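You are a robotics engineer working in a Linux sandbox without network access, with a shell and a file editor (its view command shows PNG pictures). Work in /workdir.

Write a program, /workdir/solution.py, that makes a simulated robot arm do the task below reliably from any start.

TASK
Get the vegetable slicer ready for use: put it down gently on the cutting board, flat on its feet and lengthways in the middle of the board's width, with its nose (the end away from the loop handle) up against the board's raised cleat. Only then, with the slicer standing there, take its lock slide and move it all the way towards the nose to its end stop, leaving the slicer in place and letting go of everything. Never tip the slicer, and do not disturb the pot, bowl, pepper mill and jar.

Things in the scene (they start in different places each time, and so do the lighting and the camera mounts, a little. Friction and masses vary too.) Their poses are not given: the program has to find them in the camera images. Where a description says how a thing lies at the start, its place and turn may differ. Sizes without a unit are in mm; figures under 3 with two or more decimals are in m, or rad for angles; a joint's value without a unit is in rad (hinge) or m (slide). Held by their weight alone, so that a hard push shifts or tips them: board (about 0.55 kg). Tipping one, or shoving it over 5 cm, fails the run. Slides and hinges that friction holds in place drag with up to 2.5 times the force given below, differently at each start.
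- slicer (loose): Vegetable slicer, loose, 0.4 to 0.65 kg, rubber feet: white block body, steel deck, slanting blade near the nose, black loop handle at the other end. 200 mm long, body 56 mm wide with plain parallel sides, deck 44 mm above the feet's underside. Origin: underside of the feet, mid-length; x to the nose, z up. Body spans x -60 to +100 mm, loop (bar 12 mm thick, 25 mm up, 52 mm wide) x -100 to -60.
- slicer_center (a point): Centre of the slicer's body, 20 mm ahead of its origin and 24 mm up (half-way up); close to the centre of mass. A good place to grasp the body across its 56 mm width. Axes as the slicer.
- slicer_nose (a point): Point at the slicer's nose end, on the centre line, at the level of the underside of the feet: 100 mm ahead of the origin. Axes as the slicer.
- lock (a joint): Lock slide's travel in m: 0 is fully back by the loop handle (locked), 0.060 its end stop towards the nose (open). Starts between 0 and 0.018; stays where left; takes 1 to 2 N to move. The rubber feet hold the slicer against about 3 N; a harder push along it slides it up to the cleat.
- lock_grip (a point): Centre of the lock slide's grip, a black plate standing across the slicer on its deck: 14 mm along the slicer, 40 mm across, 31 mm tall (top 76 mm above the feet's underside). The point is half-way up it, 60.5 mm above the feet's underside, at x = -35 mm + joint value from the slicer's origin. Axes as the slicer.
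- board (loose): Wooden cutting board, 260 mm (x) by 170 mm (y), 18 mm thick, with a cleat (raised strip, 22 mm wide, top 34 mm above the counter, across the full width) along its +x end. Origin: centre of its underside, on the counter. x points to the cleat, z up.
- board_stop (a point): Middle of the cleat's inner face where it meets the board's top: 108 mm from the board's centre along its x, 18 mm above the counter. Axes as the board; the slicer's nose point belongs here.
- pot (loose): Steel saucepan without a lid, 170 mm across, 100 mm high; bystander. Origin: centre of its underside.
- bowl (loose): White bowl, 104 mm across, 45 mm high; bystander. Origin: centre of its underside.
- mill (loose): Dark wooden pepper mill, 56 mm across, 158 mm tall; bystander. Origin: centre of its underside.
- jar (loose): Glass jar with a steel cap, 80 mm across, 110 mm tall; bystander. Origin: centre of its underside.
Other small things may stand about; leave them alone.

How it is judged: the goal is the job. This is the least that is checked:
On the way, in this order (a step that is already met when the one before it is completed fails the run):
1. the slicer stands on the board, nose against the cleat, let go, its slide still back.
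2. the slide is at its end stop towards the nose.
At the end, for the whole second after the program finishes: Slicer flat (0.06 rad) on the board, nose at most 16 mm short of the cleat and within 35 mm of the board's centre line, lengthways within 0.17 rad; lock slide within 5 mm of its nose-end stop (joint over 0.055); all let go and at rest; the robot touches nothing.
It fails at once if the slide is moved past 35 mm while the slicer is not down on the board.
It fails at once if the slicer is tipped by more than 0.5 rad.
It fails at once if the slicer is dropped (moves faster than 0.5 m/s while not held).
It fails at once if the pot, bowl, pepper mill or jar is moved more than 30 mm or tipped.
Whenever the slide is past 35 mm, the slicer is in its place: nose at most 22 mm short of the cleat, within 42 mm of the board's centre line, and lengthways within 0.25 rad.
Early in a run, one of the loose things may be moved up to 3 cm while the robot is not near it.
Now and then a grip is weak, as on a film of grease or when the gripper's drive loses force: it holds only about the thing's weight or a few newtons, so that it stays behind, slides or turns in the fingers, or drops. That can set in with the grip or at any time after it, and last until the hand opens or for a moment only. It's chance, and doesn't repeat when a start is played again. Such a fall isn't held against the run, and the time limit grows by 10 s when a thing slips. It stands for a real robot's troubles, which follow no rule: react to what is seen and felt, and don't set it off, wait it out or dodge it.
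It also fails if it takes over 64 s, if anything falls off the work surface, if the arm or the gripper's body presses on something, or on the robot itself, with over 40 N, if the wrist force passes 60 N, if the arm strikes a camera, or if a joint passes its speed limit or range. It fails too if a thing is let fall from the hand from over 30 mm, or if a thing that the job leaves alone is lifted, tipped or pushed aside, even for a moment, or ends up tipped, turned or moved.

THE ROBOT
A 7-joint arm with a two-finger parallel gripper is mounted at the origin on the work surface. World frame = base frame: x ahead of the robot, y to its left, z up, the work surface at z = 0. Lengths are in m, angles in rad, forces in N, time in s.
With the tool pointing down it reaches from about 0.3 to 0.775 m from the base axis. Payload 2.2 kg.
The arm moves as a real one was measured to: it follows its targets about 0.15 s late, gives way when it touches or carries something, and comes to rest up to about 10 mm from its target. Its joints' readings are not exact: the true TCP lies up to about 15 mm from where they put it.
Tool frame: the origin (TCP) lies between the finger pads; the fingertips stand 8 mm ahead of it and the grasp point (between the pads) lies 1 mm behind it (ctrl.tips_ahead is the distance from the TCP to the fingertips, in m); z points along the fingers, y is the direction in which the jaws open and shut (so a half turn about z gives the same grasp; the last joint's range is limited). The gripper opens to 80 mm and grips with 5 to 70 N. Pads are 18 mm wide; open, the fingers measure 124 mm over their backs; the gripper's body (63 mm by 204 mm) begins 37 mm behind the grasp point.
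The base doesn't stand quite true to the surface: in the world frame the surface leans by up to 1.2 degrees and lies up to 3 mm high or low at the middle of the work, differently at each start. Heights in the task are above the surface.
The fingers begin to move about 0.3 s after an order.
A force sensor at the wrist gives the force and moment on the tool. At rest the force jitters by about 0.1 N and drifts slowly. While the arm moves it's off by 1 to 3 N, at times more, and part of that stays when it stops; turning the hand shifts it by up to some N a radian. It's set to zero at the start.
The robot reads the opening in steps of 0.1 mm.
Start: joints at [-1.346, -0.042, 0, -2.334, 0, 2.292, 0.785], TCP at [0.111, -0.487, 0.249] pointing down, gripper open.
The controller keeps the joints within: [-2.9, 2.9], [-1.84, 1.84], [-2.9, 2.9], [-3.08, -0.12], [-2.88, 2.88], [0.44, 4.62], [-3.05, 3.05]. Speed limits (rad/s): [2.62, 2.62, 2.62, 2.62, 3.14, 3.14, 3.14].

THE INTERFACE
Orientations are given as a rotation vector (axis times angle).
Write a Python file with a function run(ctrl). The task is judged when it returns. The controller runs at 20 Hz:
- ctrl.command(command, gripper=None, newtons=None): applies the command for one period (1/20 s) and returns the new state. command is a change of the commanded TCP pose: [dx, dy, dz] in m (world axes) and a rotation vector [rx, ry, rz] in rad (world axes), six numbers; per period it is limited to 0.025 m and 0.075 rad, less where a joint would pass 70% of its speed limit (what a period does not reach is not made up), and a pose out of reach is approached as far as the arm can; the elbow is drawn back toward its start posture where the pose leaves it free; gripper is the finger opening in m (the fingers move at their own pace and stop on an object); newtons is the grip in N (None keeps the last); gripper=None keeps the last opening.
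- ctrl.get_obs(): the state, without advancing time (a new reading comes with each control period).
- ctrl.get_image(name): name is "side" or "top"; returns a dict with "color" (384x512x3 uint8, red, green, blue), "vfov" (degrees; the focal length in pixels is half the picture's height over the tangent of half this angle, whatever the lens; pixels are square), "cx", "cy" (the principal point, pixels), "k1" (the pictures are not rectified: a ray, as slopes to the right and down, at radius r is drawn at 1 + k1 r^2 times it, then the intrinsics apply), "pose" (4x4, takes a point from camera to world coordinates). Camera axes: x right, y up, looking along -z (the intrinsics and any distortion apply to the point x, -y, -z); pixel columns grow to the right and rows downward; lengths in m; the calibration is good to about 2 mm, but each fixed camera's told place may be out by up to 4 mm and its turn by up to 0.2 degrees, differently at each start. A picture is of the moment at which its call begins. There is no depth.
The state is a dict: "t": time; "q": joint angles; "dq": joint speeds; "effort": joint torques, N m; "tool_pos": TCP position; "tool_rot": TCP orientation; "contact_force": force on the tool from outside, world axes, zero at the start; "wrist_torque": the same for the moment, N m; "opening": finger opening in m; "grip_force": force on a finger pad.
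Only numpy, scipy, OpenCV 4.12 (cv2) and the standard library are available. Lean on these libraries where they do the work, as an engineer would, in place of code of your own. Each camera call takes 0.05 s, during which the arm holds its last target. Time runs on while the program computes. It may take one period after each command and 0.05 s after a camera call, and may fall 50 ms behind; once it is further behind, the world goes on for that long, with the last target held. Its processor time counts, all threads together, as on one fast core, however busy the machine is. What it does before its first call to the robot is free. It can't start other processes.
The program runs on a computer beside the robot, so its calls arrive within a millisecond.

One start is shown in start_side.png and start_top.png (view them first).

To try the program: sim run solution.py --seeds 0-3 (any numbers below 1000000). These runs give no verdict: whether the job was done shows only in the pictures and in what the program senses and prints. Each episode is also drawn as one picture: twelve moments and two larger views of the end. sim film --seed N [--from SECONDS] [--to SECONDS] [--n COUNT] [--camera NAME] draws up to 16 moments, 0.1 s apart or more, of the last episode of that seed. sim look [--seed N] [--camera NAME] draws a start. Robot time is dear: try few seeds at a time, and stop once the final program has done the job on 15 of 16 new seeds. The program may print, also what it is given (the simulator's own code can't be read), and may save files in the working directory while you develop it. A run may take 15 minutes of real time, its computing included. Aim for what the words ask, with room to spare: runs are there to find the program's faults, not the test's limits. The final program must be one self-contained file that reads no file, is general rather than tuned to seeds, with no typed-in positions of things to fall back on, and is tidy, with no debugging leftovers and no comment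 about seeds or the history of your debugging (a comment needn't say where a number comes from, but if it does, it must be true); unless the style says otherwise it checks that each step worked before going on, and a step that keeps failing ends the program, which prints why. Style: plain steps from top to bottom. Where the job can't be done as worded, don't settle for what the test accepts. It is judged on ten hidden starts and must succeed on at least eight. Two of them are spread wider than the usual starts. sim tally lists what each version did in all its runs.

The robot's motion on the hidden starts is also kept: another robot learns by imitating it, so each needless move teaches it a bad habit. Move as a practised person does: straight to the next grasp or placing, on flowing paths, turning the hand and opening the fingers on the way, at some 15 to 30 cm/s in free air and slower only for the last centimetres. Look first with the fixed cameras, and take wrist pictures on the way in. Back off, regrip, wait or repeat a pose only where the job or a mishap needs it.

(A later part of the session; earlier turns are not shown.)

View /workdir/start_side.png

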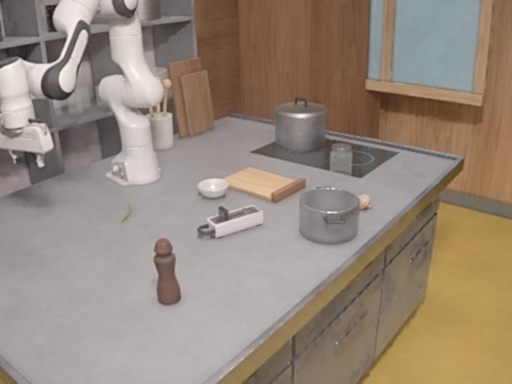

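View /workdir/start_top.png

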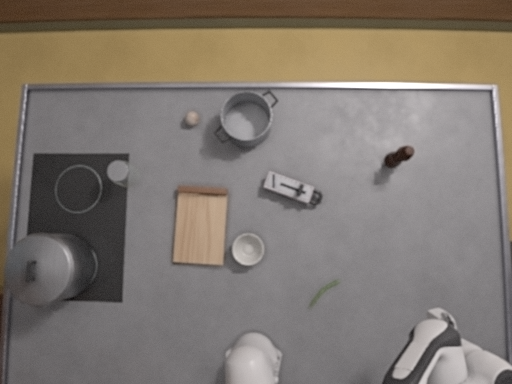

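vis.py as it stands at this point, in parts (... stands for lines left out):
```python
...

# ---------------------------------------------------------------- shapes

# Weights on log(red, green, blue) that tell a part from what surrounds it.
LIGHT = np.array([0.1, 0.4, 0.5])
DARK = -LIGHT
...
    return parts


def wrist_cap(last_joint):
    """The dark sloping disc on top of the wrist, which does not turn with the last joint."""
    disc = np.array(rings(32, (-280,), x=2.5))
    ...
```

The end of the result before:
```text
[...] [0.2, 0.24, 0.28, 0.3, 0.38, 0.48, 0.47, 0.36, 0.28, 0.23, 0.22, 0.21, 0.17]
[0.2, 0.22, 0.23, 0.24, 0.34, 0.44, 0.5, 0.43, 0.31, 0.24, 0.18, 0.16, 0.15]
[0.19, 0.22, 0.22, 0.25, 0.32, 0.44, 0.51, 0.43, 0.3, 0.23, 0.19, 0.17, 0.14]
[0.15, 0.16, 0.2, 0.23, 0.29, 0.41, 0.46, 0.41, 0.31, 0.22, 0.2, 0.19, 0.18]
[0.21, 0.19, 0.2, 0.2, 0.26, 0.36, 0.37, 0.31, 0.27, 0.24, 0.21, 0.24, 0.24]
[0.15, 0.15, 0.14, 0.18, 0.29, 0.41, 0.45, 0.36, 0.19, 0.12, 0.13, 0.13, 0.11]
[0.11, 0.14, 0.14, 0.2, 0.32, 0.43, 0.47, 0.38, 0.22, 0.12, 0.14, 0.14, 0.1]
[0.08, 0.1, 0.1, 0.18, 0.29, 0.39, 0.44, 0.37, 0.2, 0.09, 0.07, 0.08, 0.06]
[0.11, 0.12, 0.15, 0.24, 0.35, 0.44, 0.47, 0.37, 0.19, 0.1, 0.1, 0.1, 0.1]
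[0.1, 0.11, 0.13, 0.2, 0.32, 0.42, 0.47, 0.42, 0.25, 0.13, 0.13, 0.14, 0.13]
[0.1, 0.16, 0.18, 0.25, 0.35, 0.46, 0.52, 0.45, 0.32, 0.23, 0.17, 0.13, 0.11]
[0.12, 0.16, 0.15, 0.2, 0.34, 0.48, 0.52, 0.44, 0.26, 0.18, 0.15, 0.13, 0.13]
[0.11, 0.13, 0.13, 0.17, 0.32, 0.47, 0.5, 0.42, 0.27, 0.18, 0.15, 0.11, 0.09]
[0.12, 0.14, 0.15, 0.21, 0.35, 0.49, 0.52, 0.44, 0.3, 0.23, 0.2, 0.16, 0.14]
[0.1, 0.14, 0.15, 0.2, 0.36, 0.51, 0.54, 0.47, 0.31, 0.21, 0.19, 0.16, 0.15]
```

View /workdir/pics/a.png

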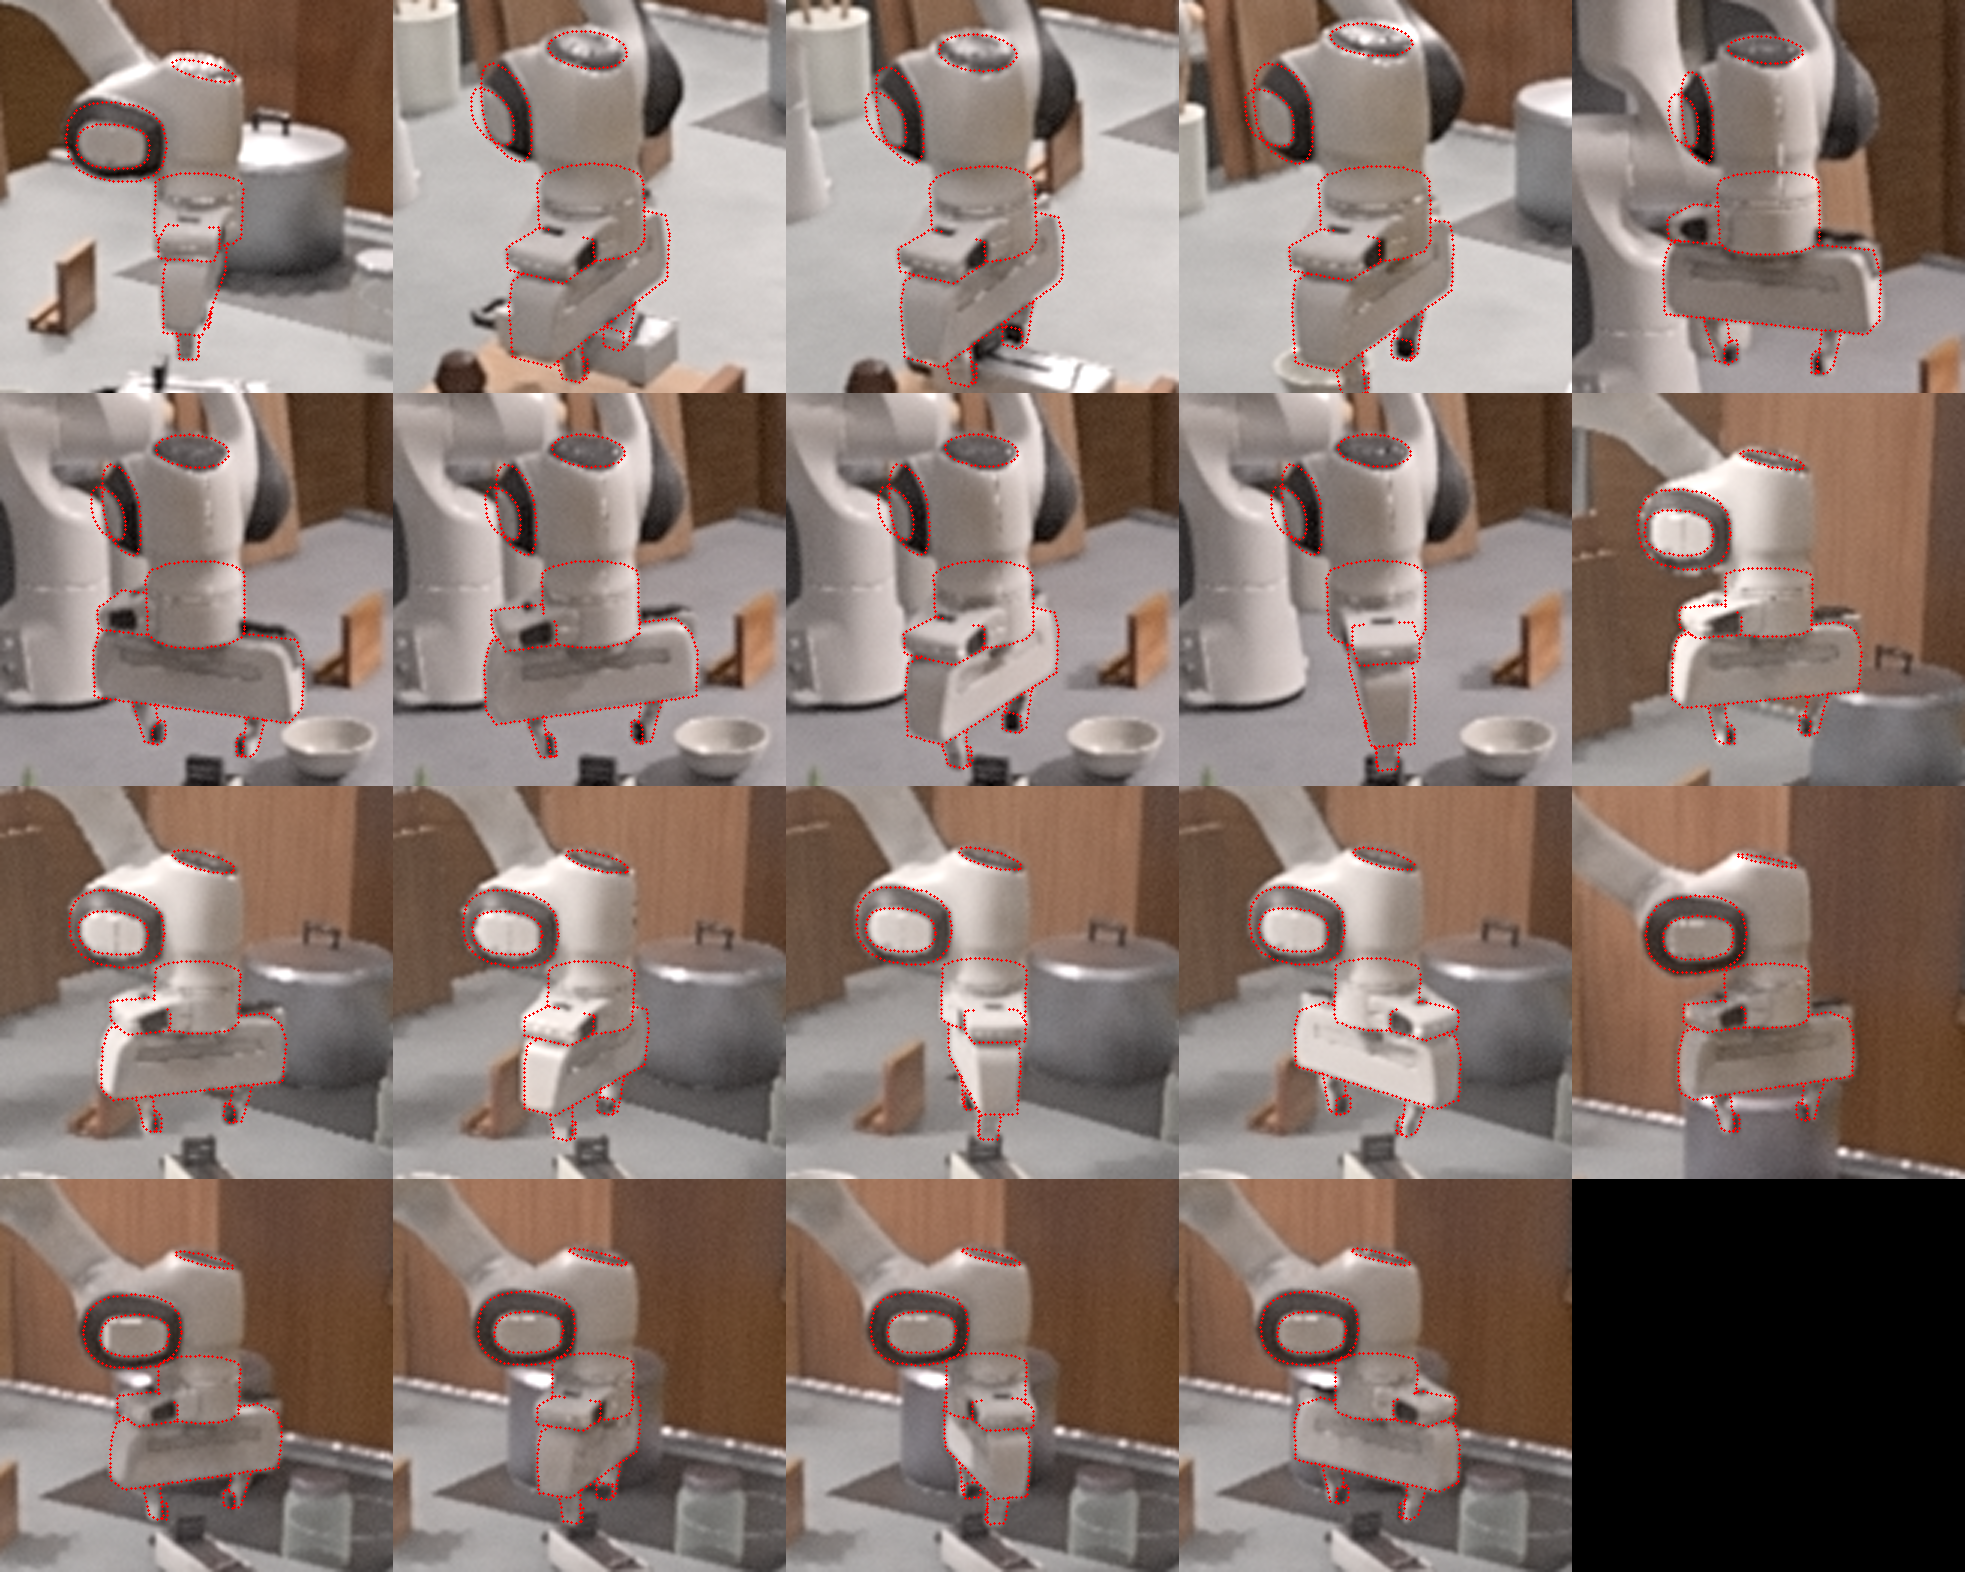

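```bash
cd /workdir; python3 - <<'E'
s=open('vis.py').read()
a=s.index('def wrist_cap');b=s.index('def turn(')
s=s[:a]+'''def wrist_parts(last_joint):
    """The wrist's sloping dark cap and the dark oval ring on its side, in the tool frame."""
    cap = np.array(rings(32, (-280,), x=2.5))
    cap[:, 2] += 0.22 * (cap[:, 0] - 2.5)
    circle = np.array(rings(1, (0,), count=16))[:, [0, 2, 1]]
    oval = np.sign(circle) * np.abs(circle) ** 0.8
    outlines = (cap, oval * [52, 0, 40] + [-75, 43, -211], oval * [36, 0, 23] + [-74, 56, -210])
    return [Part(outline @ turn(np.pi / 4 - last_joint).T, tone)
            for outline, tone in zip(outlines, (DARK, DARK, LIGHT))]


'''+s[b:]
open('vis.py','w').write(s)

m=open('mot.py').read()
m=m.replace('[wrist_cap(obs["q"][6])] + HAND','wrist_parts(obs["q"][6]) + HAND')
m=m.replace('self.forces = [self.obs["contact_force"]]','self.loads = []')
m=m.replace('''        return np.mean(self.forces[-periods:], 0)
''','''        return np.mean(self.loads[-periods:], 0)[:3]

    def torque(self, periods=2):
        return np.mean(self.loads[-periods:], 0)[3:]
''')
a=m.index('    def step(');b=m.index('    def hold(')
m=m[:a]+'''    def step(self, pose, trim=1.0, **grip):
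        """One period towards pose. At low speed the arm's sag and friction are trimmed out along
        the world axes that trim weights; it is zero where the hand is meant to give way."""
        new, old, due = pose - np.r_[self.offset, 0], self.targets[-1], self.targets[-LAG]
        miss = (due[:3] - self.obs["tool_pos"]).clip(-0.006, 0.006)
        lean = (pointing_down(due[3]) * Rotation.from_rotvec(self.obs["tool_rot"]).inv()).as_rotvec()
        gain = 0.15 * (self.speed < 0.13)
        move = new[:3] - old[:3] + gain * trim * miss
        spin = (new[3] - old[3]) * Z + gain * np.max(trim) * lean.clip(-0.03, 0.03)
        self.obs = self.ctrl.command(np.r_[move, spin], **grip)
        self.targets.append(new)
        self.loads.append(np.r_[self.obs["contact_force"], self.obs["wrist_torque"]])

'''+m[b:]
m=m.replace('''            if until():
                return True
        return False
''','''            if until():
                self.halt()
                return True
        return False

    def halt(self):
        """Draw the target back to where the hand is."""
        self.speed = 0.0
        self.step(np.r_[self.pos, self.target[3]], 0.0)
''')
m=m.replace('''    def fingers(self, opening, newtons=None):
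        self.step(self.target, 0.0, gripper=opening, newtons=newtons)
''','''    def fingers(self, opening, newtons=None):
        self.step(self.target, 0.0, gripper=opening, newtons=newtons)

    def wait_for_grip(self, width):
        """Wait for the closing fingers to stop, and tell whether they hold something this wide."""
        self.hold(1.5, lambda: self.opening < width - 0.006
                  or (self.opening < width + 0.002 and self.obs["grip_force"] > 15), trim=0.0)
        return abs(self.opening - width) < 0.004

    def release(self, opening):
        clear = min(self.opening + 0.008, opening - 0.002)
        self.fingers(opening)
        if not self.hold(1.5, lambda: self.opening > clear, trim=0.0):
            raise Failure("the fingers do not open")
''')
m=m.replace('''class Failure(Exception):
    """A step cannot be done; the text says why."""


''','')
m=m.replace('''def pointing_down(yaw):''','''class Failure(Exception):
    """The job cannot go on; the text says why."""


class Mishap(Exception):
    """A step went wrong and is worth another try; the text says how."""


def pointing_down(yaw):''')
a=m.index('    def look(');b=m.index('    def obstacles(')
m=m[:a]+'''    def look(self, carried=()):
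        """Take both pictures and measure in them where the hand really is."""
        arm = self.arm
        (top, at_top), (side, at_side) = arm.picture("top"), arm.picture("side")
        top, side = self.views = View(top), View(side, self.side_shift)
        hand = arm.hand(at_top)
        cap = fit(replace(hand, parts=hand.parts[:1]), [top], [0.025 * X, 0.025 * Y])
        if cap.match > 0.45:
            arm.offset = cap.pos - at_top["tool_pos"]
        ray, slack = unit(top.eye - cap.point(-0.28 * Z)), 0.005 if cap.match > 0.45 else 0.018
        hand = fit(arm.hand(at_side), [side], [0.02 * ray, slack * side.axes[:, 0]],
                   screens=[*self.bystanders, *carried], backdrop=self.backdrop)
        if hand.match > 0.25:
            arm.offset = hand.pos - at_side["tool_pos"]
        self.screens = [arm.hand(), arm.forearm(), *self.bystanders]
        print("look", round(arm.obs["t"], 2), round(cap.match, 2), round(hand.match, 2), (1e3 * arm.offset).round(1))  #DBG

    def track(self, thing, spins=(), shifts=(0.036 * X, 0.036 * Y), screens=()):
        """The thing as in the last look: it keeps its pose unless another fits clearly better."""
        screens = [other for other in [*self.screens, *screens] if other.parts is not thing.parts]
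        stayed = fit(thing, self.views, [0.001 * unit(s) for s in shifts], screens=screens)
        moved = fit(thing, self.views, shifts, spins, screens)
        print("  track", len(thing.parts), round(stayed.match, 2), round(moved.match, 2), round(moved.seen), (1e3 * (moved.pos - thing.pos)).round(1), Rotation.from_matrix(moved.rot @ thing.rot.T).as_rotvec().round(2))  #DBG
        if moved.seen > 40 and moved.match > max(stayed.match + 0.035, 0.2):
            return fit(moved, self.views, [0.12 * s for s in shifts], [0.25 * s for s in spins], screens)
        return replace(thing, match=stayed.match, seen=stayed.seen)

    def track_bystanders(self, within=np.inf):
        self.bystanders = [self.track(thing) if np.linalg.norm((thing.pos - self.slicer.pos)[:2]) < within else thing
                           for thing in self.bystanders]

    def track_board(self, slicer):
        self.board = self.track(self.board, [0.15 * Z], screens=[slicer])

    def update_lock(self, low, high):
        """Read the slide's travel from the last look; returns False if its grip cannot be made out."""
        lock, grip = read_lock(self.slicer, self.views, low, high, self.screens)
        print("  lock", round(lock * 1e3, 1), round(grip.match, 2), round(grip.seen))  #DBG
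        if grip.seen < 20 or grip.match < 0.22:
            return False
        self.set_lock(lock)
        return True

    def set_lock(self, lock):
        self.lock = float(np.clip(lock, 0, LOCK_TRAVEL))
        self.slicer = replace(self.slicer, parts=slicer_parts(self.lock))

    def find_slicer_again(self):
        self.look()
        top, side = self.views
        slicer = find_slicer(top, self.lock)
        if slicer.match < 0.25:
            raise Failure("cannot find the slicer standing upright any more")
        slicer = replace(slicer, parts=self.slicer.parts, pos=slicer.pos + 0.009 * unit(top.eye - slicer.pos))
        slicer, _ = triangulate(slicer, top, side, 0.024, 0.004, screens=self.screens)
        self.slicer = fit(slicer, [top], [0.003 * X, 0.003 * Y], [0.03 * Z])
        self.update_lock(0, 0.034)
        self.track_board(self.slicer)

    def misplacement(self):
        """How far the nose is short of the cleat and off the centre line, and how far it is turned."""
        nose = (self.slicer.point(NOSE * X) - self.board.pos) @ self.board.rot
        return CLEAT - nose[0], abs(nose[1]), abs(wrap(self.slicer.yaw - self.board.yaw))

'''+m[b:]
m=m.replace("LOAD_DISCS = [(x, 0, 0.034, -GRASP_HEIGHT) for x in np.linspace(-0.1, 0.05, 5)]\n","")
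m=m.replace("def route(start, goal, heights, obstacles, discs):","def route(start, goal, heights, obstacles, load=()):")
m=m.replace('''comes down on the goal."""''','''comes down on the goal.
    A load, given as discs, is rather taken round things than over them."""''')
m=m.replace('''        overhead = (gaps(path, discs[-5:], obstacles)[0].min((1, 2)) < 0).mean()
        return (length + 150 * crowding(path, discs, obstacles) + 0.4 * overhead * (len(discs) > 7)''','''        overhead = (gaps(path, load, obstacles)[0].min((1, 2)) < 0).mean() if load else 0
        return (length + 150 * crowding(path, [*HAND_DISCS, *load], obstacles) + 0.4 * overhead''')
m=m[:m.index('# ---------------------------------------------------------------- steps')]
m+='''def choose_grasp(scene):
    """The grasp in the slicer's frame: near its middle, ahead of the slide's grip, clear of its neighbours."""
    def cost(grasp):
        pose = np.r_[scene.slicer.point(grasp), scene.slicer.yaw]
        return grasp[0] + crowding(pose[None], HAND_DISCS, scene.obstacles())

    first = max(0.02, scene.lock + 0.008)
    return min((np.array([first + extra, 0, GRASP_HEIGHT]) for extra in (0, 0.006, 0.012)), key=cost)


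# ---------------------------------------------------------------- steps

TRIES = 4
BODY_GRIP, SLIDE_GRIP = 50, 40      # N
SKIM = 0.0045                       # height of the feet over the board on the way to the cleat
STAND_OFF = 0.012                   # gap between nose and cleat while coming down
HOLD_DOWN = 14                      # N on the slide, lest the light board skate along with it


def pick_up(arm, scene):
    """Take the slicer across its body. Returns the grasp in the slicer's frame."""
    yaw, _ = choose_yaws(arm, scene.slicer, scene.board)
    hover = np.r_[scene.slicer.point(choose_grasp(scene)) + HOVER * Z, yaw]
    heights = hover[2] + np.array([0.025, 0.06, 0.1])
    if np.linalg.norm((hover - arm.target)[:2]) > 0.1:
        arm.follow(route(arm.target, hover, heights, scene.obstacles()), end_speed=0.08)
    else:
        arm.go(hover)

    scene.look()
    scene.slicer = slicer = scene.track(scene.slicer, [0.2 * Z])
    if slicer.seen > 100 and slicer.match < 0.15:
        raise Mishap("the slicer is no longer where it was seen")
    scene.track_bystanders(within=0.18)
    goal = np.r_[slicer.point(choose_grasp(scene)), yaw + wrap(2 * (slicer.yaw - yaw)) / 2]
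    free = arm.force(8)
    if arm.go(goal + [0, 0, 0.045, 0], goal, speed=0.11, until=lambda: arm.force(1)[2] - free[2] > 7):
        raise Mishap("the hand met something on its way down to the slicer")

    arm.fingers(0.0, BODY_GRIP)
    arm.hold(0.15)
    scene.look([slicer])
    scene.track_bystanders()
    scene.track_board(slicer)
    if not arm.wait_for_grip(BODY_WIDTH):
        raise Mishap("the fingers did not close on the slicer's body")
    print("  grasp", ((arm.pos - slicer.pos) @ slicer.rot * 1e3).round(1), round(scene.lock * 1e3, 1))  #DBG
    return (arm.pos - slicer.pos) @ slicer.rot * [1, 0, 1]


def check_held(arm):
    if arm.opening < BODY_WIDTH - 0.006:
        raise Mishap("the slicer slipped out of the fingers")


def standing_pose(board, grasp, yaw, gap):
    """The hand's pose when the held slicer stands on the board with its nose this far from the cleat."""
    return np.r_[board.point(grasp + [CLEAT - NOSE - gap, 0, BOARD_TOP]), yaw + wrap(2 * (board.yaw - yaw)) / 2]


def carry(arm, scene, grasp):
    """Bring the slicer over its place on the board. Returns the grasp as it is seen there."""
    facing = round(np.cos(arm.target[3] - scene.slicer.yaw))
    yaw = choose_yaws(arm, scene.slicer, scene.board)[1]
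    goal = standing_pose(scene.board, grasp, yaw, STAND_OFF) + [0, 0, 0.04, 0]
    load = [(facing * (x - grasp[0]), 0, 0.034, -grasp[2]) for x in np.linspace(-0.075, 0.078, 5)]
    heights = goal[2] + np.array([0.008, 0.03, 0.07, 0.13])
    arm.follow(route(arm.target, goal, heights, scene.obstacles(), load), end_speed=0.05,
               until=lambda: arm.opening < BODY_WIDTH - 0.006)
    check_held(arm)

    def held():
        rot = arm.hand().rot @ np.diag([facing, -facing, -1])
        return Thing(scene.slicer.parts, arm.pos - rot @ grasp, rot)

    scene.look([held()])
    seen = held()
    seen = scene.track(seen, [0.35 * seen.rot[:, 1]], [0.02 * seen.rot[:, 0], 0.015 * Z])
    scene.track_board(seen)
    return np.array([((arm.pos - seen.pos) @ seen.rot)[0], 0, grasp[2]])


def set_down(arm, scene, grasp):
    """Lower the slicer, skim it up to the cleat, stand it there and let go."""
    board, forward, left = scene.board, scene.board.rot[:, 0], scene.board.rot[:, 1]
    short = standing_pose(board, grasp, arm.target[3], STAND_OFF)
    beyond = standing_pose(board, grasp, arm.target[3], -0.006)
    hanging = arm.force(10)

    def borne(newtons):
        check_held(arm)
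        return arm.force()[2] - hanging[2] > newtons

    def level_and_lift():
        """The feet touched early: let the slicer swivel flat in a light grip, then ease it off the board."""
        print("  early", round((arm.pos[2] - short[2]) * 1e3, 1))  #DBG
        if arm.pos[2] > short[2] + 0.007:
            arm.fingers(0.0, 6)
            arm.hold(0.3, trim=0.0)
            arm.go(np.r_[arm.pos[:2], short[2] - 0.004, short[3]], speed=SLOW, trim=0.0, until=lambda: borne(14))
            arm.fingers(0.0, BODY_GRIP)
            arm.hold(0.35, trim=0.0)
        arm.go(np.r_[arm.pos + SKIM * Z, short[3]])
        arm.hold(0.3)

    if (arm.go(short + [0, 0, SKIM + 0.012, 0], speed=0.08, end_speed=0.04, until=lambda: borne(4))
            or arm.go(short + [0, 0, SKIM, 0], speed=0.04, end_speed=0.02, until=lambda: borne(3))):
        level_and_lift()

    for _ in range(3):
        free = arm.torque(3)
        hit = arm.go(np.r_[beyond[:2], arm.target[2], beyond[3]], speed=0.025, end_speed=0.02,
               until=lambda: borne(3) or (arm.torque() - free) @ left > 0.2)
        print("  skim", hit, round((arm.pos - beyond[:3]) @ forward * 1e3 + 6, 1), round((arm.pos[2] - short[2]) * 1e3, 1), (arm.force() - hanging).round(1))  #DBG
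        if not borne(2):
            break
        level_and_lift()

    floor = np.r_[arm.target[:2], short[2] - 0.015, short[3]]
    if not arm.go(floor, speed=SLOW, end_speed=SLOW, trim=X + Y, until=lambda: borne(4)):
        raise Mishap("the slicer was not felt to touch the board")
    print("  down", round((arm.pos - beyond[:3]) @ forward * 1e3 + 6, 1), round((arm.pos[2] - short[2]) * 1e3, 1))  #DBG
    origin = arm.pos - board.rot @ grasp
    scene.slicer = Thing(scene.slicer.parts, np.r_[origin[:2], board.pos[2] + BOARD_TOP], board.rot)
    arm.release(0.07)


def slide_pose(arm, scene):
    return np.r_[scene.slicer.point([LOCK_HOME + scene.lock, 0, 0.063]), arm.target[3]]


def check_in_place(scene):
    gap, off_centre, turned = scene.misplacement()
    print("  place", round(gap * 1e3, 1), round(off_centre * 1e3, 1), round(turned, 3))  #DBG
    if abs(gap) > 0.009 or off_centre > 0.018 or turned > 0.09:
        raise Mishap(f"the slicer is out of place: {1000 * gap:.0f} mm short of the cleat, "
                     f"{1000 * off_centre:.0f} mm off the centre line, turned {turned:.2f} rad")


def move_to_slide(arm, scene):
    """Go from the body to the slide's grip, and check on the way that the slicer stands right."""
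    arm.go(arm.target + [0, 0, 0.024, 0], slide_pose(arm, scene), speed=0.16, radius=0.008)
    before = arm.offset
    scene.look([scene.slicer])
    slicer = replace(scene.slicer, pos=scene.slicer.pos + (arm.offset - before) * [1, 1, 0])
    scene.slicer = scene.track(slicer, shifts=[0.02 * slicer.rot[:, 0]])
    scene.track_board(scene.slicer)
    if scene.slicer.seen > 100 and scene.slicer.match < 0.15:
        raise Mishap("the slicer is not seen standing on the board")
    check_in_place(scene)


def push_slide(arm, scene):
    """Grip the slide and move it to its stop, holding it down. Returns True if the stop was felt."""
    goal, forward = slide_pose(arm, scene), scene.slicer.rot[:, 0]
    if np.linalg.norm(goal - arm.target) > 0.004:
        arm.go(goal + [0, 0, min(max(arm.target[2] - goal[2], 0), 0.035), 0], goal, speed=0.11)
    arm.fingers(0.0, SLIDE_GRIP)
    arm.hold(0.3)
    free = arm.force(4)
    if not arm.wait_for_grip(GRIP_WIDTH):
        return False

    start, remaining = arm.pos, LOCK_TRAVEL - scene.lock
    pose, drags, felt = arm.target, [], False
    for _ in range(round(5 / PERIOD)):
        travel, load = (arm.pos - start) @ forward, arm.force() - free
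        drag = -load @ forward
        if 0.003 < travel < remaining - 0.006:
            drags.append(drag)
        felt = travel > remaining - 0.006 and drag > (np.median(drags[-10:]) + 2.2 if drags else 7)
        if felt or drag > 15 or travel > remaining + 0.006 or arm.opening < GRIP_WIDTH - 0.005:
            break
        press = np.clip(0.00012 * (HOLD_DOWN - load[2]), -0.001, 0.0015)
        sunk = start[2] - arm.pos[2] > 0.005
        speed = 0.05 if travel < remaining - 0.016 else 0.02
        pose = pose + np.r_[speed * PERIOD * forward - (min(press, 0) if sunk else press) * Z, 0]
        arm.step(pose, 0.0)
    print("  slide", felt, round(travel * 1e3, 1), round(remaining * 1e3, 1), load.round(1), round(np.median(drags[-10:]), 1) if drags else 0, round(arm.opening * 1e3, 1))  #DBG
    arm.halt()
    if arm.opening > GRIP_WIDTH - 0.005:
        scene.set_lock(LOCK_TRAVEL if felt else scene.lock + travel)
    return felt


def withdraw(arm, opening):
    arm.release(opening)
    arm.go(arm.target + [0, 0, 0.085, 0])


def slide_is_open(arm, scene, felt):
    """Look at the slicer from above its place; what was felt decides only if the slide is hidden."""
    scene.look()
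    scene.slicer = scene.track(replace(scene.slicer, parts=SLICER), [0.1 * Z], [0.02 * X, 0.02 * Y])
    scene.track_board(scene.slicer)
    if not scene.update_lock(-0.004, LOCK_TRAVEL + 0.006):
        return scene.lock == LOCK_TRAVEL
    return scene.lock > LOCK_TRAVEL - (0.007 if felt else 0.003)


def start_afresh(arm, scene):
    """Let go, swing the arm out of the top camera's way, and find the slicer again."""
    arm.halt()
    arm.release(OPEN)
    x, y, z, yaw = arm.target
    swing = -0.7 * np.sign(y or 1)
    aside = 0.47 * turn(swing) @ unit(np.array([x, y, 0]))
    arm.go([x, y, max(z, 0.16), yaw], [*aside[:2], 0.22, yaw + swing], radius=0.025)
    scene.find_slicer_again()


def place_slicer(arm, scene):
    for _ in range(TRIES):
        try:
            grasp = pick_up(arm, scene)
            grasp = carry(arm, scene, grasp)
            set_down(arm, scene, grasp)
            move_to_slide(arm, scene)
            return
        except Mishap as mishap:
            print(f"Trying again: {mishap}.")
            start_afresh(arm, scene)
    raise Failure(f"the slicer is not in its place after {TRIES} tries")


def open_lock(arm, scene):
    for _ in range(TRIES):
        felt = push_slide(arm, scene)
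        withdraw(arm, 0.062)
        done = slide_is_open(arm, scene, felt)
        check_in_place(scene)
        if done:
            return
        print("Trying again: the slide is not at its end stop.")
    raise Failure(f"the slide is not at its end stop after {TRIES} tries")


def run(ctrl):
    arm = Arm(ctrl)
    try:
        scene = Scene(arm)
        place_slicer(arm, scene)
        open_lock(arm, scene)
        print("Done: the slicer stands against the cleat with its lock open.")
    except (Failure, Mishap) as why:
        print(f"Stopped: {why}.")
'''
open('mot.py','w').write(m)
s=open('vis.py').read()
s=s.replace("# Weights on log","""BODY_WIDTH, NOSE = 0.056, 0.100                             # slicer
GRIP_WIDTH, LOCK_HOME, LOCK_TRAVEL = 0.040, -0.035, 0.060   # lock slide
CLEAT, BOARD_TOP = 0.108, 0.018                             # board

# Weights on log""")
open('vis.py','w').write(s)
E
cat vis.py mot.py > v2.py; bash try.sh v2.py 0;  python3 lg.py 0 3.7 30 2
```

```text
seed 0: ran (15.53 s, 0.68 s of it while the program computed)
  peaks (forces smoothed over 0.04 s; joint_speed as a share of its limit): {'wrist_N': 15.49, 'joint_speed': 0.25}
  printed:
    look 3.92 0.76 0.48 [-0.7 -1.  -2.1]
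      track 7 0.11 0.28 368 [11.6 13.5  0. ] [ 0.   0.  -0.1]
    look 5.07 0.77 0.48 [-2.1 -0.9 -2.4]
      track 2 0.55 0.55 688 [ 0.  -0.4  0. ] [0. 0. 0.]
      track 2 0.4 0.39 196 [ 0.4 -1.5  0. ] [0. 0. 0.]
      track 2 0.52 0.52 164 [0.  0.5 0. ] [0. 0. 0.]
      track 2 0.58 0.58 282 [ 0.4 -0.3  0. ] [0. 0. 0.]
      track 3 0.51 0.51 785 [-0.4  0.   0. ] [0. 0. 0.]
      grasp [30.8 -1.1 19.6] 18.0
    look 7.41 0.78 0.37 [-0.3  2.  -4.2]
      track 7 0.22 0.37 239 [2.  0.3 5.9] [ 0.01 -0.03  0.  ]
      track 3 0.48 0.49 370 [ 0.4 -2.   0. ] [0.   0.   0.01]
      skim True 3.6 5.2 [-1.9  0.1 -0.8]
      down 5.4 2.6
    look 10.66 0.78 0.38 [-0.9  1.5 -4.2]
      track 7 0.3 0.3 432 [0. 0. 0.] [0. 0. 0.]
      track 3 0.44 0.48 383 [ 4.5 -0.5  0. ] [0.   0.   0.01]
      place -0.1 2.7 0.014
      slide True 43.6 42.0 [-5.   0.1 15. ] 2.7 39.9
    look 14.15 0.79 0.4 [ 2.7  2.1 -5.3]
      track 6 0.27 0.35 365 [-2.5  6.7  0. ] [0.   0.   0.05]
      track 3 0.52 0.52 360 [0.4 1.5 0. ] [0. 0. 0.]
      lock 62.3 0.15 50
      place 1.4 9.4 0.048
    Done: the slicer stands against the cleat with its lock open.
seed 0 drawn, picture: /workdir/pics/film_31_0.png
 3.72 ce_slicer/pick_up/follow p [ 533.6   -2.7  135.6] c-p [  15.2    3.7  -21.3] F [  -1.2   -0.2    0.9] T [   0.6    0.1    0.2] 80.5 0 [   2.8    1.4]
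 3.82 ce_slicer/pick_up/follow p [ 540.3    3.1  126.7] c-p [  11.6   -1.1  -20.6] F [   0.5   -0.2    0.6] T [   0.5    0.3    0.3] 80.5 0 [   2.1    1.4]
 4.07 slicer/pick_up/go/follow p [ 547.9    3.6  103.8] c-p [   9.6    0.5   -7.1] F [  -1.2   -0.9    0.3] T [  -0.2    0.4    0.2] 80.5 0 [  -0.3    1.3]
 4.17 slicer/pick_up/go/follow p [ 550.8    3.4  101.9] c-p [  11.3    3.2  -13.6] F [  -1.5   -1.7    0.4] T [  -0.5    0.4    0.2] 80.5 0 [  -0.2    1.0]
 4.27 slicer/pick_up/go/follow p [ 553.5    5.2   97.4] c-p [  12.7    4.0  -20.1] F [  -1.0   -1.6    1.0] T [  -0.4    0.2    0.1] 80.5 0 [  -0.6    0.7]
 4.37 slicer/pick_up/go/follow p [ 555.7    8.2   88.7] c-p [  13.4    2.7  -24.0] F [  -1.9   -0.1   -0.0] T [   0.1    0.2    0.2] 80.5 0 [  -1.5    0.4]
 4.47 slicer/pick_up/go/follow p [ 557.7   10.8   76.7] c-p [  13.4    0.6  -24.7] F [  -1.0    0.7   -0.8] T [   0.3    0.2   -0.0] 80.5 0 [  -2.5    0.1]
 4.57 slicer/pick_up/go/follow p [ 560.1   11.9   62.8] c-p [  12.3   -0.7  -23.6] F [  -0.3   -0.1   -0.6] T [   0.3   -0.0    0.1] 80.5 0 [  -2.6   -0.1]
 4.67 slicer/pick_up/go/follow p [ 561.9   11.6   48.6] c-p [  11.1   -0.7  -18.5] F [  -1.2   -1.8   -0.8] T [   0.2    0.2    0.2] 80.5 0 [  -2.3   -0.2]
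 4.77 slicer/pick_up/go/follow p [ 563.4   10.8   36.0] c-p [   9.9   -0.1   -9.6] F [  -2.4   -1.8   -0.4] T [   0.0    0.3   -0.0] 80.5 0 [  -1.7   -0.2]
 4.87 lace_slicer/pick_up/hold p [ 564.8   10.2   27.8] c-p [   8.2    0.6   -0.6] F [  -1.0   -1.1   -0.8] T [   0.1    0.3    0.2] 80.5 0 [  -1.0   -0.2]
 4.97 lace_slicer/pick_up/hold p [ 566.4   10.0   25.8] c-p [   6.0    1.0    3.3] F [  -1.2   -0.7   -0.4] T [   0.1    0.8    0.0] 80.5 0 [  -0.4   -0.5]
 5.26 ck_up/wait_for_grip/hold p [ 569.1   10.7   26.9] c-p [   3.2    0.4    2.2] F [  -1.3   -0.7    0.1] T [   0.3    0.6    0.1] 65.6 0 [   0.3   -1.0]
 5.36 ck_up/wait_for_grip/hold p [ 569.1   10.5   26.8] c-p [   3.2    0.5    2.3] F [  -1.9   -2.8    0.7] T [  -6.8    1.6    4.4] 56.1 50 [   0.4   -1.1]
 5.46 lace_slicer/carry/follow p [ 569.2   10.5   26.9] c-p [   1.4    0.6    9.3] F [  -3.7   -0.5    1.7] T [   2.5    5.3   -0.3] 56.0 49 [   0.4   -1.3]
 5.56 lace_slicer/carry/follow p [ 569.3   10.6   27.1] c-p [   0.3    0.6   22.1] F [  -1.4   -0.9   -5.7] T [  -0.4    0.7    0.7] 56.0 49 [   0.4   -1.3]
 5.66 lace_slicer/carry/follow p [ 570.7   10.4   29.8] c-p [  -1.2    0.4   38.7] F [  -1.6   -0.2   -8.4] T [   0.7    0.9    0.1] 56.0 49 [   0.8   -1.0]
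 5.76 lace_slicer/carry/follow p [ 575.6    9.9   41.0] c-p [  -8.0   -4.2   52.9] F [  -1.0   -1.4   -8.6] T [   1.2   -0.5    0.2] 56.0 49 [   2.4   -0.8]
 5.86 lace_slicer/carry/follow p [ 580.0    7.3   62.4] c-p [ -20.7  -24.9   42.0] F [  -0.3   -0.1   -7.9] T [   2.6   -1.7    0.0] 56.0 49 [   3.5   -1.1]
 5.96 lace_slicer/carry/follow p [ 578.0   -3.7   86.9] c-p [ -27.0  -40.7   18.0] F [   2.3    3.5   -3.1] T [   5.8   -2.8    0.2] 56.0 49 [   3.6   -1.7]
 6.06 lace_slicer/carry/follow p [ 567.0  -29.9  100.1] c-p [ -22.9  -41.7    4.9] F [   0.5    1.4   -3.5] T [   3.2   -0.8    0.1] 56.0 49 [   3.0   -2.4]
 6.16 lace_slicer/carry/follow p [ 551.9  -63.7   99.8] c-p [ -13.1  -35.4    5.1] F [  -3.2   -0.9   -4.8] T [  -0.0    0.9   -0.0] 56.0 49 [   1.5   -2.8]
 6.26 lace_slicer/carry/follow p [ 539.8  -95.2   95.4] c-p [  -4.8  -31.6    9.5] F [  -4.6   -2.4   -6.9] T [  -0.3    1.2   -0.0] 56.0 49 [  -0.1   -2.7]
 6.36 lace_slicer/carry/follow p [ 533.0 -122.2   94.3] c-p [  -0.1  -32.1   10.6] F [  -2.1   -1.2   -6.7] T [   0.3    0.3    0.2] 56.0 49 [  -0.5   -2.5]
 6.46 lace_slicer/carry/follow p [ 528.5 -147.2   95.5] c-p [   3.9  -34.3    9.5] F [  -1.7   -0.7   -7.9] T [   1.1   -0.2    0.2] 56.0 49 [  -0.3   -2.4]
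 6.56 lace_slicer/carry/follow p [ 525.8 -172.6   98.7] c-p [   7.6  -35.7    6.3] F [  -4.5   -2.0   -7.1] T [   1.0    0.2    0.1] 56.0 49 [   0.5   -2.6]
 6.66 lace_slicer/carry/follow p [ 525.0 -198.9  102.3] c-p [  11.0  -36.2    2.6] F [   0.6   -1.0   -6.3] T [   1.0    0.5    0.1] 56.0 49 [   1.6   -3.0]
 6.76 lace_slicer/carry/follow p [ 526.1 -225.2  104.2] c-p [  13.7  -36.0    0.8] F [  -1.8   -1.1   -5.7] T [   1.0    0.6    0.1] 56.0 49 [   2.5   -3.5]
 6.86 lace_slicer/carry/follow p [ 528.6 -250.8  104.1] c-p [  15.7  -33.1    0.8] F [  -0.7   -1.6   -5.0] T [   0.7    0.8    0.1] 56.0 49 [   2.9   -3.9]
 6.96 lace_slicer/carry/follow p [ 532.6 -274.8  103.3] c-p [  16.2  -28.2    0.3] F [  -2.1   -1.4   -5.8] T [   0.1    0.6    0.0] 56.0 49 [   2.9   -4.0]
 7.06 lace_slicer/carry/follow p [ 537.6 -295.4  102.0] c-p [  15.0  -21.9   -4.7] F [  -1.6   -1.5   -5.5] T [  -0.1    0.2    0.1] 56.0 49 [   2.8   -4.1]
 7.16 lace_slicer/carry/follow p [ 542.4 -311.3   98.6] c-p [  12.5  -13.0  -11.8] F [   0.1   -0.2   -3.5] T [  -0.9   -0.3    0.0] 56.0 49 [   2.7   -4.1]
 7.26 lace_slicer/carry/follow p [ 545.6 -320.7   90.1] c-p [  10.7   -7.1  -11.8] F [  -1.0   -0.5   -6.3] T [  -0.6   -0.4    0.1] 56.0 49 [   2.3   -3.7]
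 7.56 licer/set_down/go/follow p [ 552.2 -327.7   65.8] c-p [   3.6   -1.2    7.4] F [  -0.6   -0.4   -7.9] T [   0.1   -0.8    0.1] 56.0 49 [   0.5   -2.0]
 7.66 licer/set_down/go/follow p [ 553.2 -328.3   66.9] c-p [  -0.3   -0.8    0.3] F [  -0.5   -0.4   -6.1] T [  -0.0   -1.5    0.1] 56.0 49 [   0.4   -1.8]
 7.76 licer/set_down/go/follow p [ 551.8 -328.4   65.5] c-p [  -2.1   -1.0   -4.4] F [  -0.9    0.4   -5.4] T [   0.6   -1.0    0.0] 56.0 49 [   0.0   -1.4]
 7.86 licer/set_down/go/follow p [ 548.7 -329.2   60.2] c-p [  -1.1   -0.1   -3.2] F [  -0.2   -0.2   -5.3] T [   0.1   -1.1    0.0] 56.0 49 [  -0.6   -0.8]
 7.96 licer/set_down/go/follow p [ 544.7 -329.9   53.2] c-p [   1.7    1.0   -0.2] F [  -1.5   -0.2   -7.1] T [  -0.4   -0.5    0.1] 56.0 49 [  -1.5   -0.1]
 8.06 licer/set_down/go/follow p [ 542.1 -329.6   47.8] c-p [   4.4    1.3    2.0] F [  -1.3   -0.2   -7.5] T [  -0.6   -0.8    0.0] 56.0 49 [  -2.0    0.6]
 8.16 licer/set_down/go/follow p [ 541.1 -328.4   44.6] c-p [   5.9    0.5    4.2] F [  -1.8   -0.4   -6.9] T [  -0.5   -1.0    0.1] 56.0 49 [  -2.3    1.2]
 8.26 licer/set_down/go/follow p [ 541.5 -327.2   43.3] c-p [   8.9   -0.8    6.1] F [  -1.5   -0.7   -6.4] T [  -0.8   -0.2   -0.1] 56.0 49 [  -2.2    1.4]
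 8.36 licer/set_down/go/follow p [ 543.3 -326.7   43.8] c-p [  10.3   -1.6    6.2] F [  -1.6   -1.3   -6.6] T [  -0.5   -1.0    0.2] 56.0 49 [  -1.6    1.2]
 8.46 licer/set_down/go/follow p [ 545.7 -326.2   44.5] c-p [  11.4   -2.7    5.9] F [  -1.5   -0.1   -6.5] T [  -0.2   -0.9    0.1] 56.0 49 [  -0.8    0.9]
 8.56 licer/set_down/go/follow p [ 548.0 -325.9   45.5] c-p [  12.5   -3.6    5.0] F [  -1.2   -0.5   -6.7] T [  -0.1   -0.6    0.1] 56.0 49 [  -0.2    0.7]
 8.66 licer/set_down/go/follow p [ 550.6 -326.3   46.9] c-p [  13.4   -3.8    3.5] F [  -1.5   -1.2   -7.2] T [  -0.2   -0.3    0.0] 56.0 49 [   0.3    0.5]
 8.76 licer/set_down/go/follow p [ 553.7 -327.2   47.7] c-p [  13.7   -3.5    2.1] F [  -0.2   -0.1   -6.4] T [  -0.2   -0.3    0.1] 56.0 49 [   0.8    0.3]
 8.86 licer/set_down/go/follow p [ 557.0 -328.1   47.3] c-p [  13.7   -2.8    1.8] F [  -2.0   -0.4   -6.8] T [  -0.6    0.2   -0.1] 56.0 49 [   1.1    0.2]
 8.96 /set_down/go/follow/halt p [ 559.4 -329.0   45.9] c-p [   8.4   -2.2    4.3] F [  -3.0   -0.7   -6.2] T [   0.2    2.9   -0.0] 56.0 49 [   1.3    0.2]
 9.06 licer/set_down/go/follow p [ 561.0 -329.7   45.0] c-p [   7.3   -1.2    2.2] F [  -2.7    0.5   -4.4] T [   1.6    3.6   -0.3] 56.0 49 [   1.5    0.1]
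 9.16 licer/set_down/go/follow p [ 561.0 -329.7   44.9] c-p [   6.4   -0.9   -0.7] F [  -2.2    0.1   -3.6] T [   0.1    3.1   -0.1] 56.0 49 [   1.5    0.1]
 9.26 licer/set_down/go/follow p [ 561.0 -329.7   44.4] c-p [   5.6   -0.6   -3.2] F [  -1.3   -0.8   -2.4] T [  -1.9    1.4    0.5] 56.0 49 [   1.4    0.1]
 9.36 licer/set_down/go/follow p [ 561.2 -329.8   43.6] c-p [   4.5   -0.2   -5.4] F [  -1.9   -0.4    1.3] T [  -2.3    4.5    0.8] 56.0 49 [   1.4    0.1]
 9.46 set_down/release/fingers p [ 561.3 -329.9   43.5] c-p [   7.4   -1.3    3.7] F [  -3.5   -0.6    0.1] T [  -2.0    8.2    1.7] 56.0 49 [   1.4    0.1]
 9.56 er/set_down/release/hold p [ 561.8 -330.0   43.7] c-p [   6.9   -1.1    3.4] F [  -2.7   -0.4   -4.4] T [  -0.9    6.6    0.9] 56.0 49 [   1.5    0.1]
 9.66 er/set_down/release/hold p [ 562.0 -330.0   43.7] c-p [   6.7   -1.1    3.4] F [  -2.9   -0.7   -4.3] T [  -0.9    6.6    0.9] 56.0 49 [   1.5    0.1]
 9.76 er/set_down/release/hold p [ 562.4 -330.1   44.0] c-p [   6.3   -1.0    3.1] F [  -1.8   -0.2   -0.6] T [   0.6    1.8    0.0] 58.3 0 [   1.5    0.1]
 9.86 er/set_down/release/hold p [ 565.7 -331.3   46.8] c-p [   3.1    0.2    0.4] F [  -1.4   -0.6    0.3] T [  -0.0    0.4    0.1] 66.7 0 [   2.2   -0.3]
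 9.96 /move_to_slide/go/follow p [ 567.2 -331.7   48.1] c-p [  -0.1    1.1    3.2] F [  -1.1   -0.5    0.1] T [  -0.1    0.7    0.2] 69.6 0 [   2.5   -0.5]
10.06 /move_to_slide/go/follow p [ 567.2 -331.6   48.2] c-p [  -1.9    1.3   14.6] F [  -1.2    0.1   -0.2] T [   0.2    1.2    0.1] 69.9 0 [   2.3   -0.4]
10.16 /move_to_slide/go/follow p [ 568.1 -332.2   51.1] c-p [ -13.8    1.9   22.4] F [  -1.0    0.5   -1.8] T [   0.1    0.6    0.2] 70.0 0 [   2.1   -0.3]
10.26 /move_to_slide/go/follow p [ 567.3 -333.8   60.1] c-p [ -27.0    3.6   18.6] F [  -1.0    0.3   -0.9] T [   0.1   -0.7    0.2] 70.0 0 [   2.0   -0.4]
10.36 /move_to_slide/go/follow p [ 558.9 -335.9   69.6] c-p [ -30.9    6.4   14.7] F [  -0.4   -1.5    0.1] T [  -0.2   -0.3    0.2] 70.0 0 [   1.4   -0.6]
10.46 /move_to_slide/go/follow p [ 545.0 -336.4   76.0] c-p [ -25.5    7.8   12.6] F [  -0.9   -0.4   -0.6] T [  -0.1    0.7   -0.0] 70.0 0 [   0.5   -0.5]
10.56 /move_to_slide/go/follow p [ 532.2 -335.0   80.8] c-p [ -16.7    7.7   10.0] F [  -1.1   -0.8    0.2] T [   0.1    1.1    0.1] 70.0 0 [  -0.4   -0.0]
10.85 pen_lock/push_slide/hold p [ 518.8 -329.6   87.8] c-p [  -3.9    2.4    2.4] F [  -1.5   -0.6    0.1] T [   0.1    0.6    0.1] 70.0 0 [  -1.1    0.5]
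10.95 pen_lock/push_slide/hold p [ 518.1 -329.2   87.1] c-p [  -4.2    2.0    2.0] F [  -0.9   -0.8    0.0] T [  -0.3    0.4    0.0] 70.0 0 [  -1.3    0.6]
11.05 pen_lock/push_slide/hold p [ 517.0 -328.5   86.1] c-p [  -3.9    1.1    2.2] F [  -0.5   -0.5    0.1] T [  -0.2    0.3    0.0] 70.0 0 [  -1.5    0.7]
11.15 slide/wait_for_grip/hold p [ 515.8 -327.8   85.0] c-p [  -3.0    0.3    3.0] F [  -1.5   -0.3   -0.3] T [  -0.1    0.2    0.0] 63.9 0 [  -1.8    0.9]
11.25 slide/wait_for_grip/hold p [ 515.0 -327.5   84.3] c-p [  -2.2    0.0    3.7] F [  -1.2   -0.3   -0.1] T [  -0.1    0.3    0.1] 54.3 0 [  -1.9    1.0]
11.35 slide/wait_for_grip/hold p [ 514.8 -328.5   84.5] c-p [  -2.0    1.0    3.5] F [  -1.3   -2.6   -0.3] T [  -4.8   -0.0    0.4] 44.4 1 [  -1.7    0.8]
11.45 open_lock/push_slide p [ 514.4 -329.7   84.6] c-p [   0.9    2.2    2.0] F [  -1.4   -0.8   -0.1] T [   0.1    1.0    0.1] 40.0 40 [  -1.5    0.7]
11.55 open_lock/push_slide p [ 514.5 -329.6   84.6] c-p [   5.8    2.0   -1.1] F [  -1.7   -1.6    0.8] T [  -1.9    2.1    0.1] 40.0 40 [  -1.5    0.7]
11.65 open_lock/push_slide p [ 514.6 -329.5   84.6] c-p [  10.8    1.9   -4.0] F [  -3.4   -2.5    1.6] T [  -4.4    5.4    0.1] 40.0 40 [  -1.5    0.7]
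11.75 open_lock/push_slide p [ 515.2 -329.2   84.6] c-p [  15.2    1.6   -7.1] F [  -3.8   -3.5    1.1] T [  -5.2    6.1   -0.2] 40.0 40 [  -1.4    0.7]
11.85 open_lock/push_slide p [ 518.3 -329.1   84.5] c-p [  17.0    1.4  -10.0] F [  -4.3   -3.4    4.0] T [  -4.5    6.6   -1.0] 40.0 40 [  -1.1    0.7]
11.95 open_lock/push_slide p [ 523.7 -329.0   84.4] c-p [  16.6    1.3  -12.3] F [  -2.7   -2.9    6.3] T [  -1.6    7.2   -2.7] 40.0 40 [  -0.5    0.5]
12.05 open_lock/push_slide p [ 529.8 -328.9   84.4] c-p [  15.5    1.1  -14.1] F [  -3.7   -1.3    8.4] T [   0.8    7.8   -3.7] 39.9 40 [   0.1    0.3]
12.15 open_lock/push_slide p [ 536.0 -328.6   84.4] c-p [  14.3    0.9  -15.4] F [  -3.0   -1.4   10.8] T [   2.6    8.2   -3.9] 39.9 40 [   0.6    0.1]
12.25 open_lock/push_slide p [ 542.0 -328.4   84.4] c-p [  13.4    0.6  -16.2] F [  -3.5    0.3   12.3] T [   4.2    8.5   -4.1] 39.9 40 [   1.2   -0.2]
12.35 open_lock/push_slide p [ 547.7 -328.2   84.5] c-p [   9.7    0.4  -16.6] F [  -2.9    0.1   12.9] T [   4.8    8.4   -4.0] 39.9 40 [   1.7   -0.4]
12.45 open_lock/push_slide p [ 551.8 -328.1   84.5] c-p [   7.6    0.3  -16.8] F [  -4.2    0.5   14.5] T [   6.2    8.2   -4.0] 39.9 40 [   1.8   -0.4]
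12.55 open_lock/push_slide p [ 554.2 -328.1   84.5] c-p [   7.1    0.3  -16.8] F [  -3.5    0.8   14.6] T [   6.8    8.3   -3.9] 39.9 40 [   1.8   -0.4]
12.65 open_lock/push_slide p [ 556.1 -328.1   84.5] c-p [   7.3    0.2  -16.7] F [  -3.5    0.6   14.2] T [   7.1    8.5   -3.9] 39.9 40 [   1.7   -0.3]
12.75 open_lock/push_slide p [ 557.9 -328.1   84.6] c-p [   7.4    0.2  -16.7] F [  -5.7    0.1   15.4] T [   6.3   12.2   -3.9] 39.9 40 [   1.7   -0.3]
12.85 pen_lock/push_slide/halt p [ 558.3 -328.2   84.6] c-p [  -2.5    2.0    3.9] F [  -6.6    0.3   14.7] T [   6.7   14.1   -2.6] 39.9 40 [   1.4   -0.1]
12.95 ck/withdraw/release/hold p [ 558.4 -328.1   85.2] c-p [  -2.6    2.0    3.3] F [  -1.0    0.6    0.2] T [   4.2    2.3   -2.5] 39.9 40 [   1.1    0.1]
13.05 ck/withdraw/release/hold p [ 558.4 -328.0   85.2] c-p [  -2.6    1.9    3.3] F [  -0.6    0.0    0.5] T [   2.9    1.7   -2.2] 40.0 40 [   1.1    0.1]
13.15 ck/withdraw/release/hold p [ 558.4 -328.0   85.2] c-p [  -2.6    1.9    3.3] F [  -0.3   -0.1    0.6] T [   2.7    1.5   -2.2] 40.0 40 [   1.1    0.1]
13.25 ck/withdraw/release/hold p [ 558.4 -328.0   85.2] c-p [  -2.6    1.9    3.3] F [  -1.2   -0.3    0.2] T [   0.4    0.8    0.1] 46.1 0 [   1.1    0.1]
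13.35 _lock/withdraw/go/follow p [ 558.4 -328.0   85.2] c-p [  -2.6    1.9    4.9] F [  -1.0   -0.4    0.2] T [   0.0    0.5    0.1] 55.6 0 [   1.1    0.1]
13.45 _lock/withdraw/go/follow p [ 558.4 -328.1   85.3] c-p [  -2.7    1.9   13.4] F [  -1.3   -0.1    0.0] T [   0.1    0.7    0.1] 61.2 0 [   1.1    0.1]
13.55 _lock/withdraw/go/follow p [ 559.1 -328.5   87.8] c-p [  -3.3    2.3   26.6] F [  -1.4    0.3   -1.2] T [   0.1    0.8    0.1] 61.9 0 [   1.4   -0.1]
13.65 _lock/withdraw/go/follow p [ 560.6 -329.4   98.0] c-p [  -4.9    3.2   35.8] F [  -2.0   -0.3   -2.0] T [  -0.1    1.0    0.2] 62.0 0 [   1.7   -0.3]
13.75 _lock/withdraw/go/follow p [ 562.4 -330.4  117.0] c-p [  -6.7    4.2   32.5] F [  -1.2    0.0   -0.1] T [  -0.1    0.6    0.2] 62.0 0 [   1.9   -0.4]
13.85 _lock/withdraw/go/follow p [ 562.7 -330.5  139.1] c-p [  -8.3    5.1   24.2] F [  -1.9   -0.4    1.1] T [  -0.1    0.6    0.1] 62.0 0 [   2.0   -0.5]
13.95 _lock/withdraw/go/follow p [ 561.2 -329.6  157.2] c-p [  -8.0    4.8   15.5] F [  -2.6   -0.5    1.6] T [  -0.0    0.7    0.2] 62.0 0 [   1.6   -0.2]
14.05 _lock/withdraw/go/follow p [ 559.1 -328.3  169.1] c-p [  -6.6    3.9    7.1] F [  -1.5    0.3    1.0] T [  -0.1    0.6    0.1] 62.0 0 [   1.0    0.1]
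```

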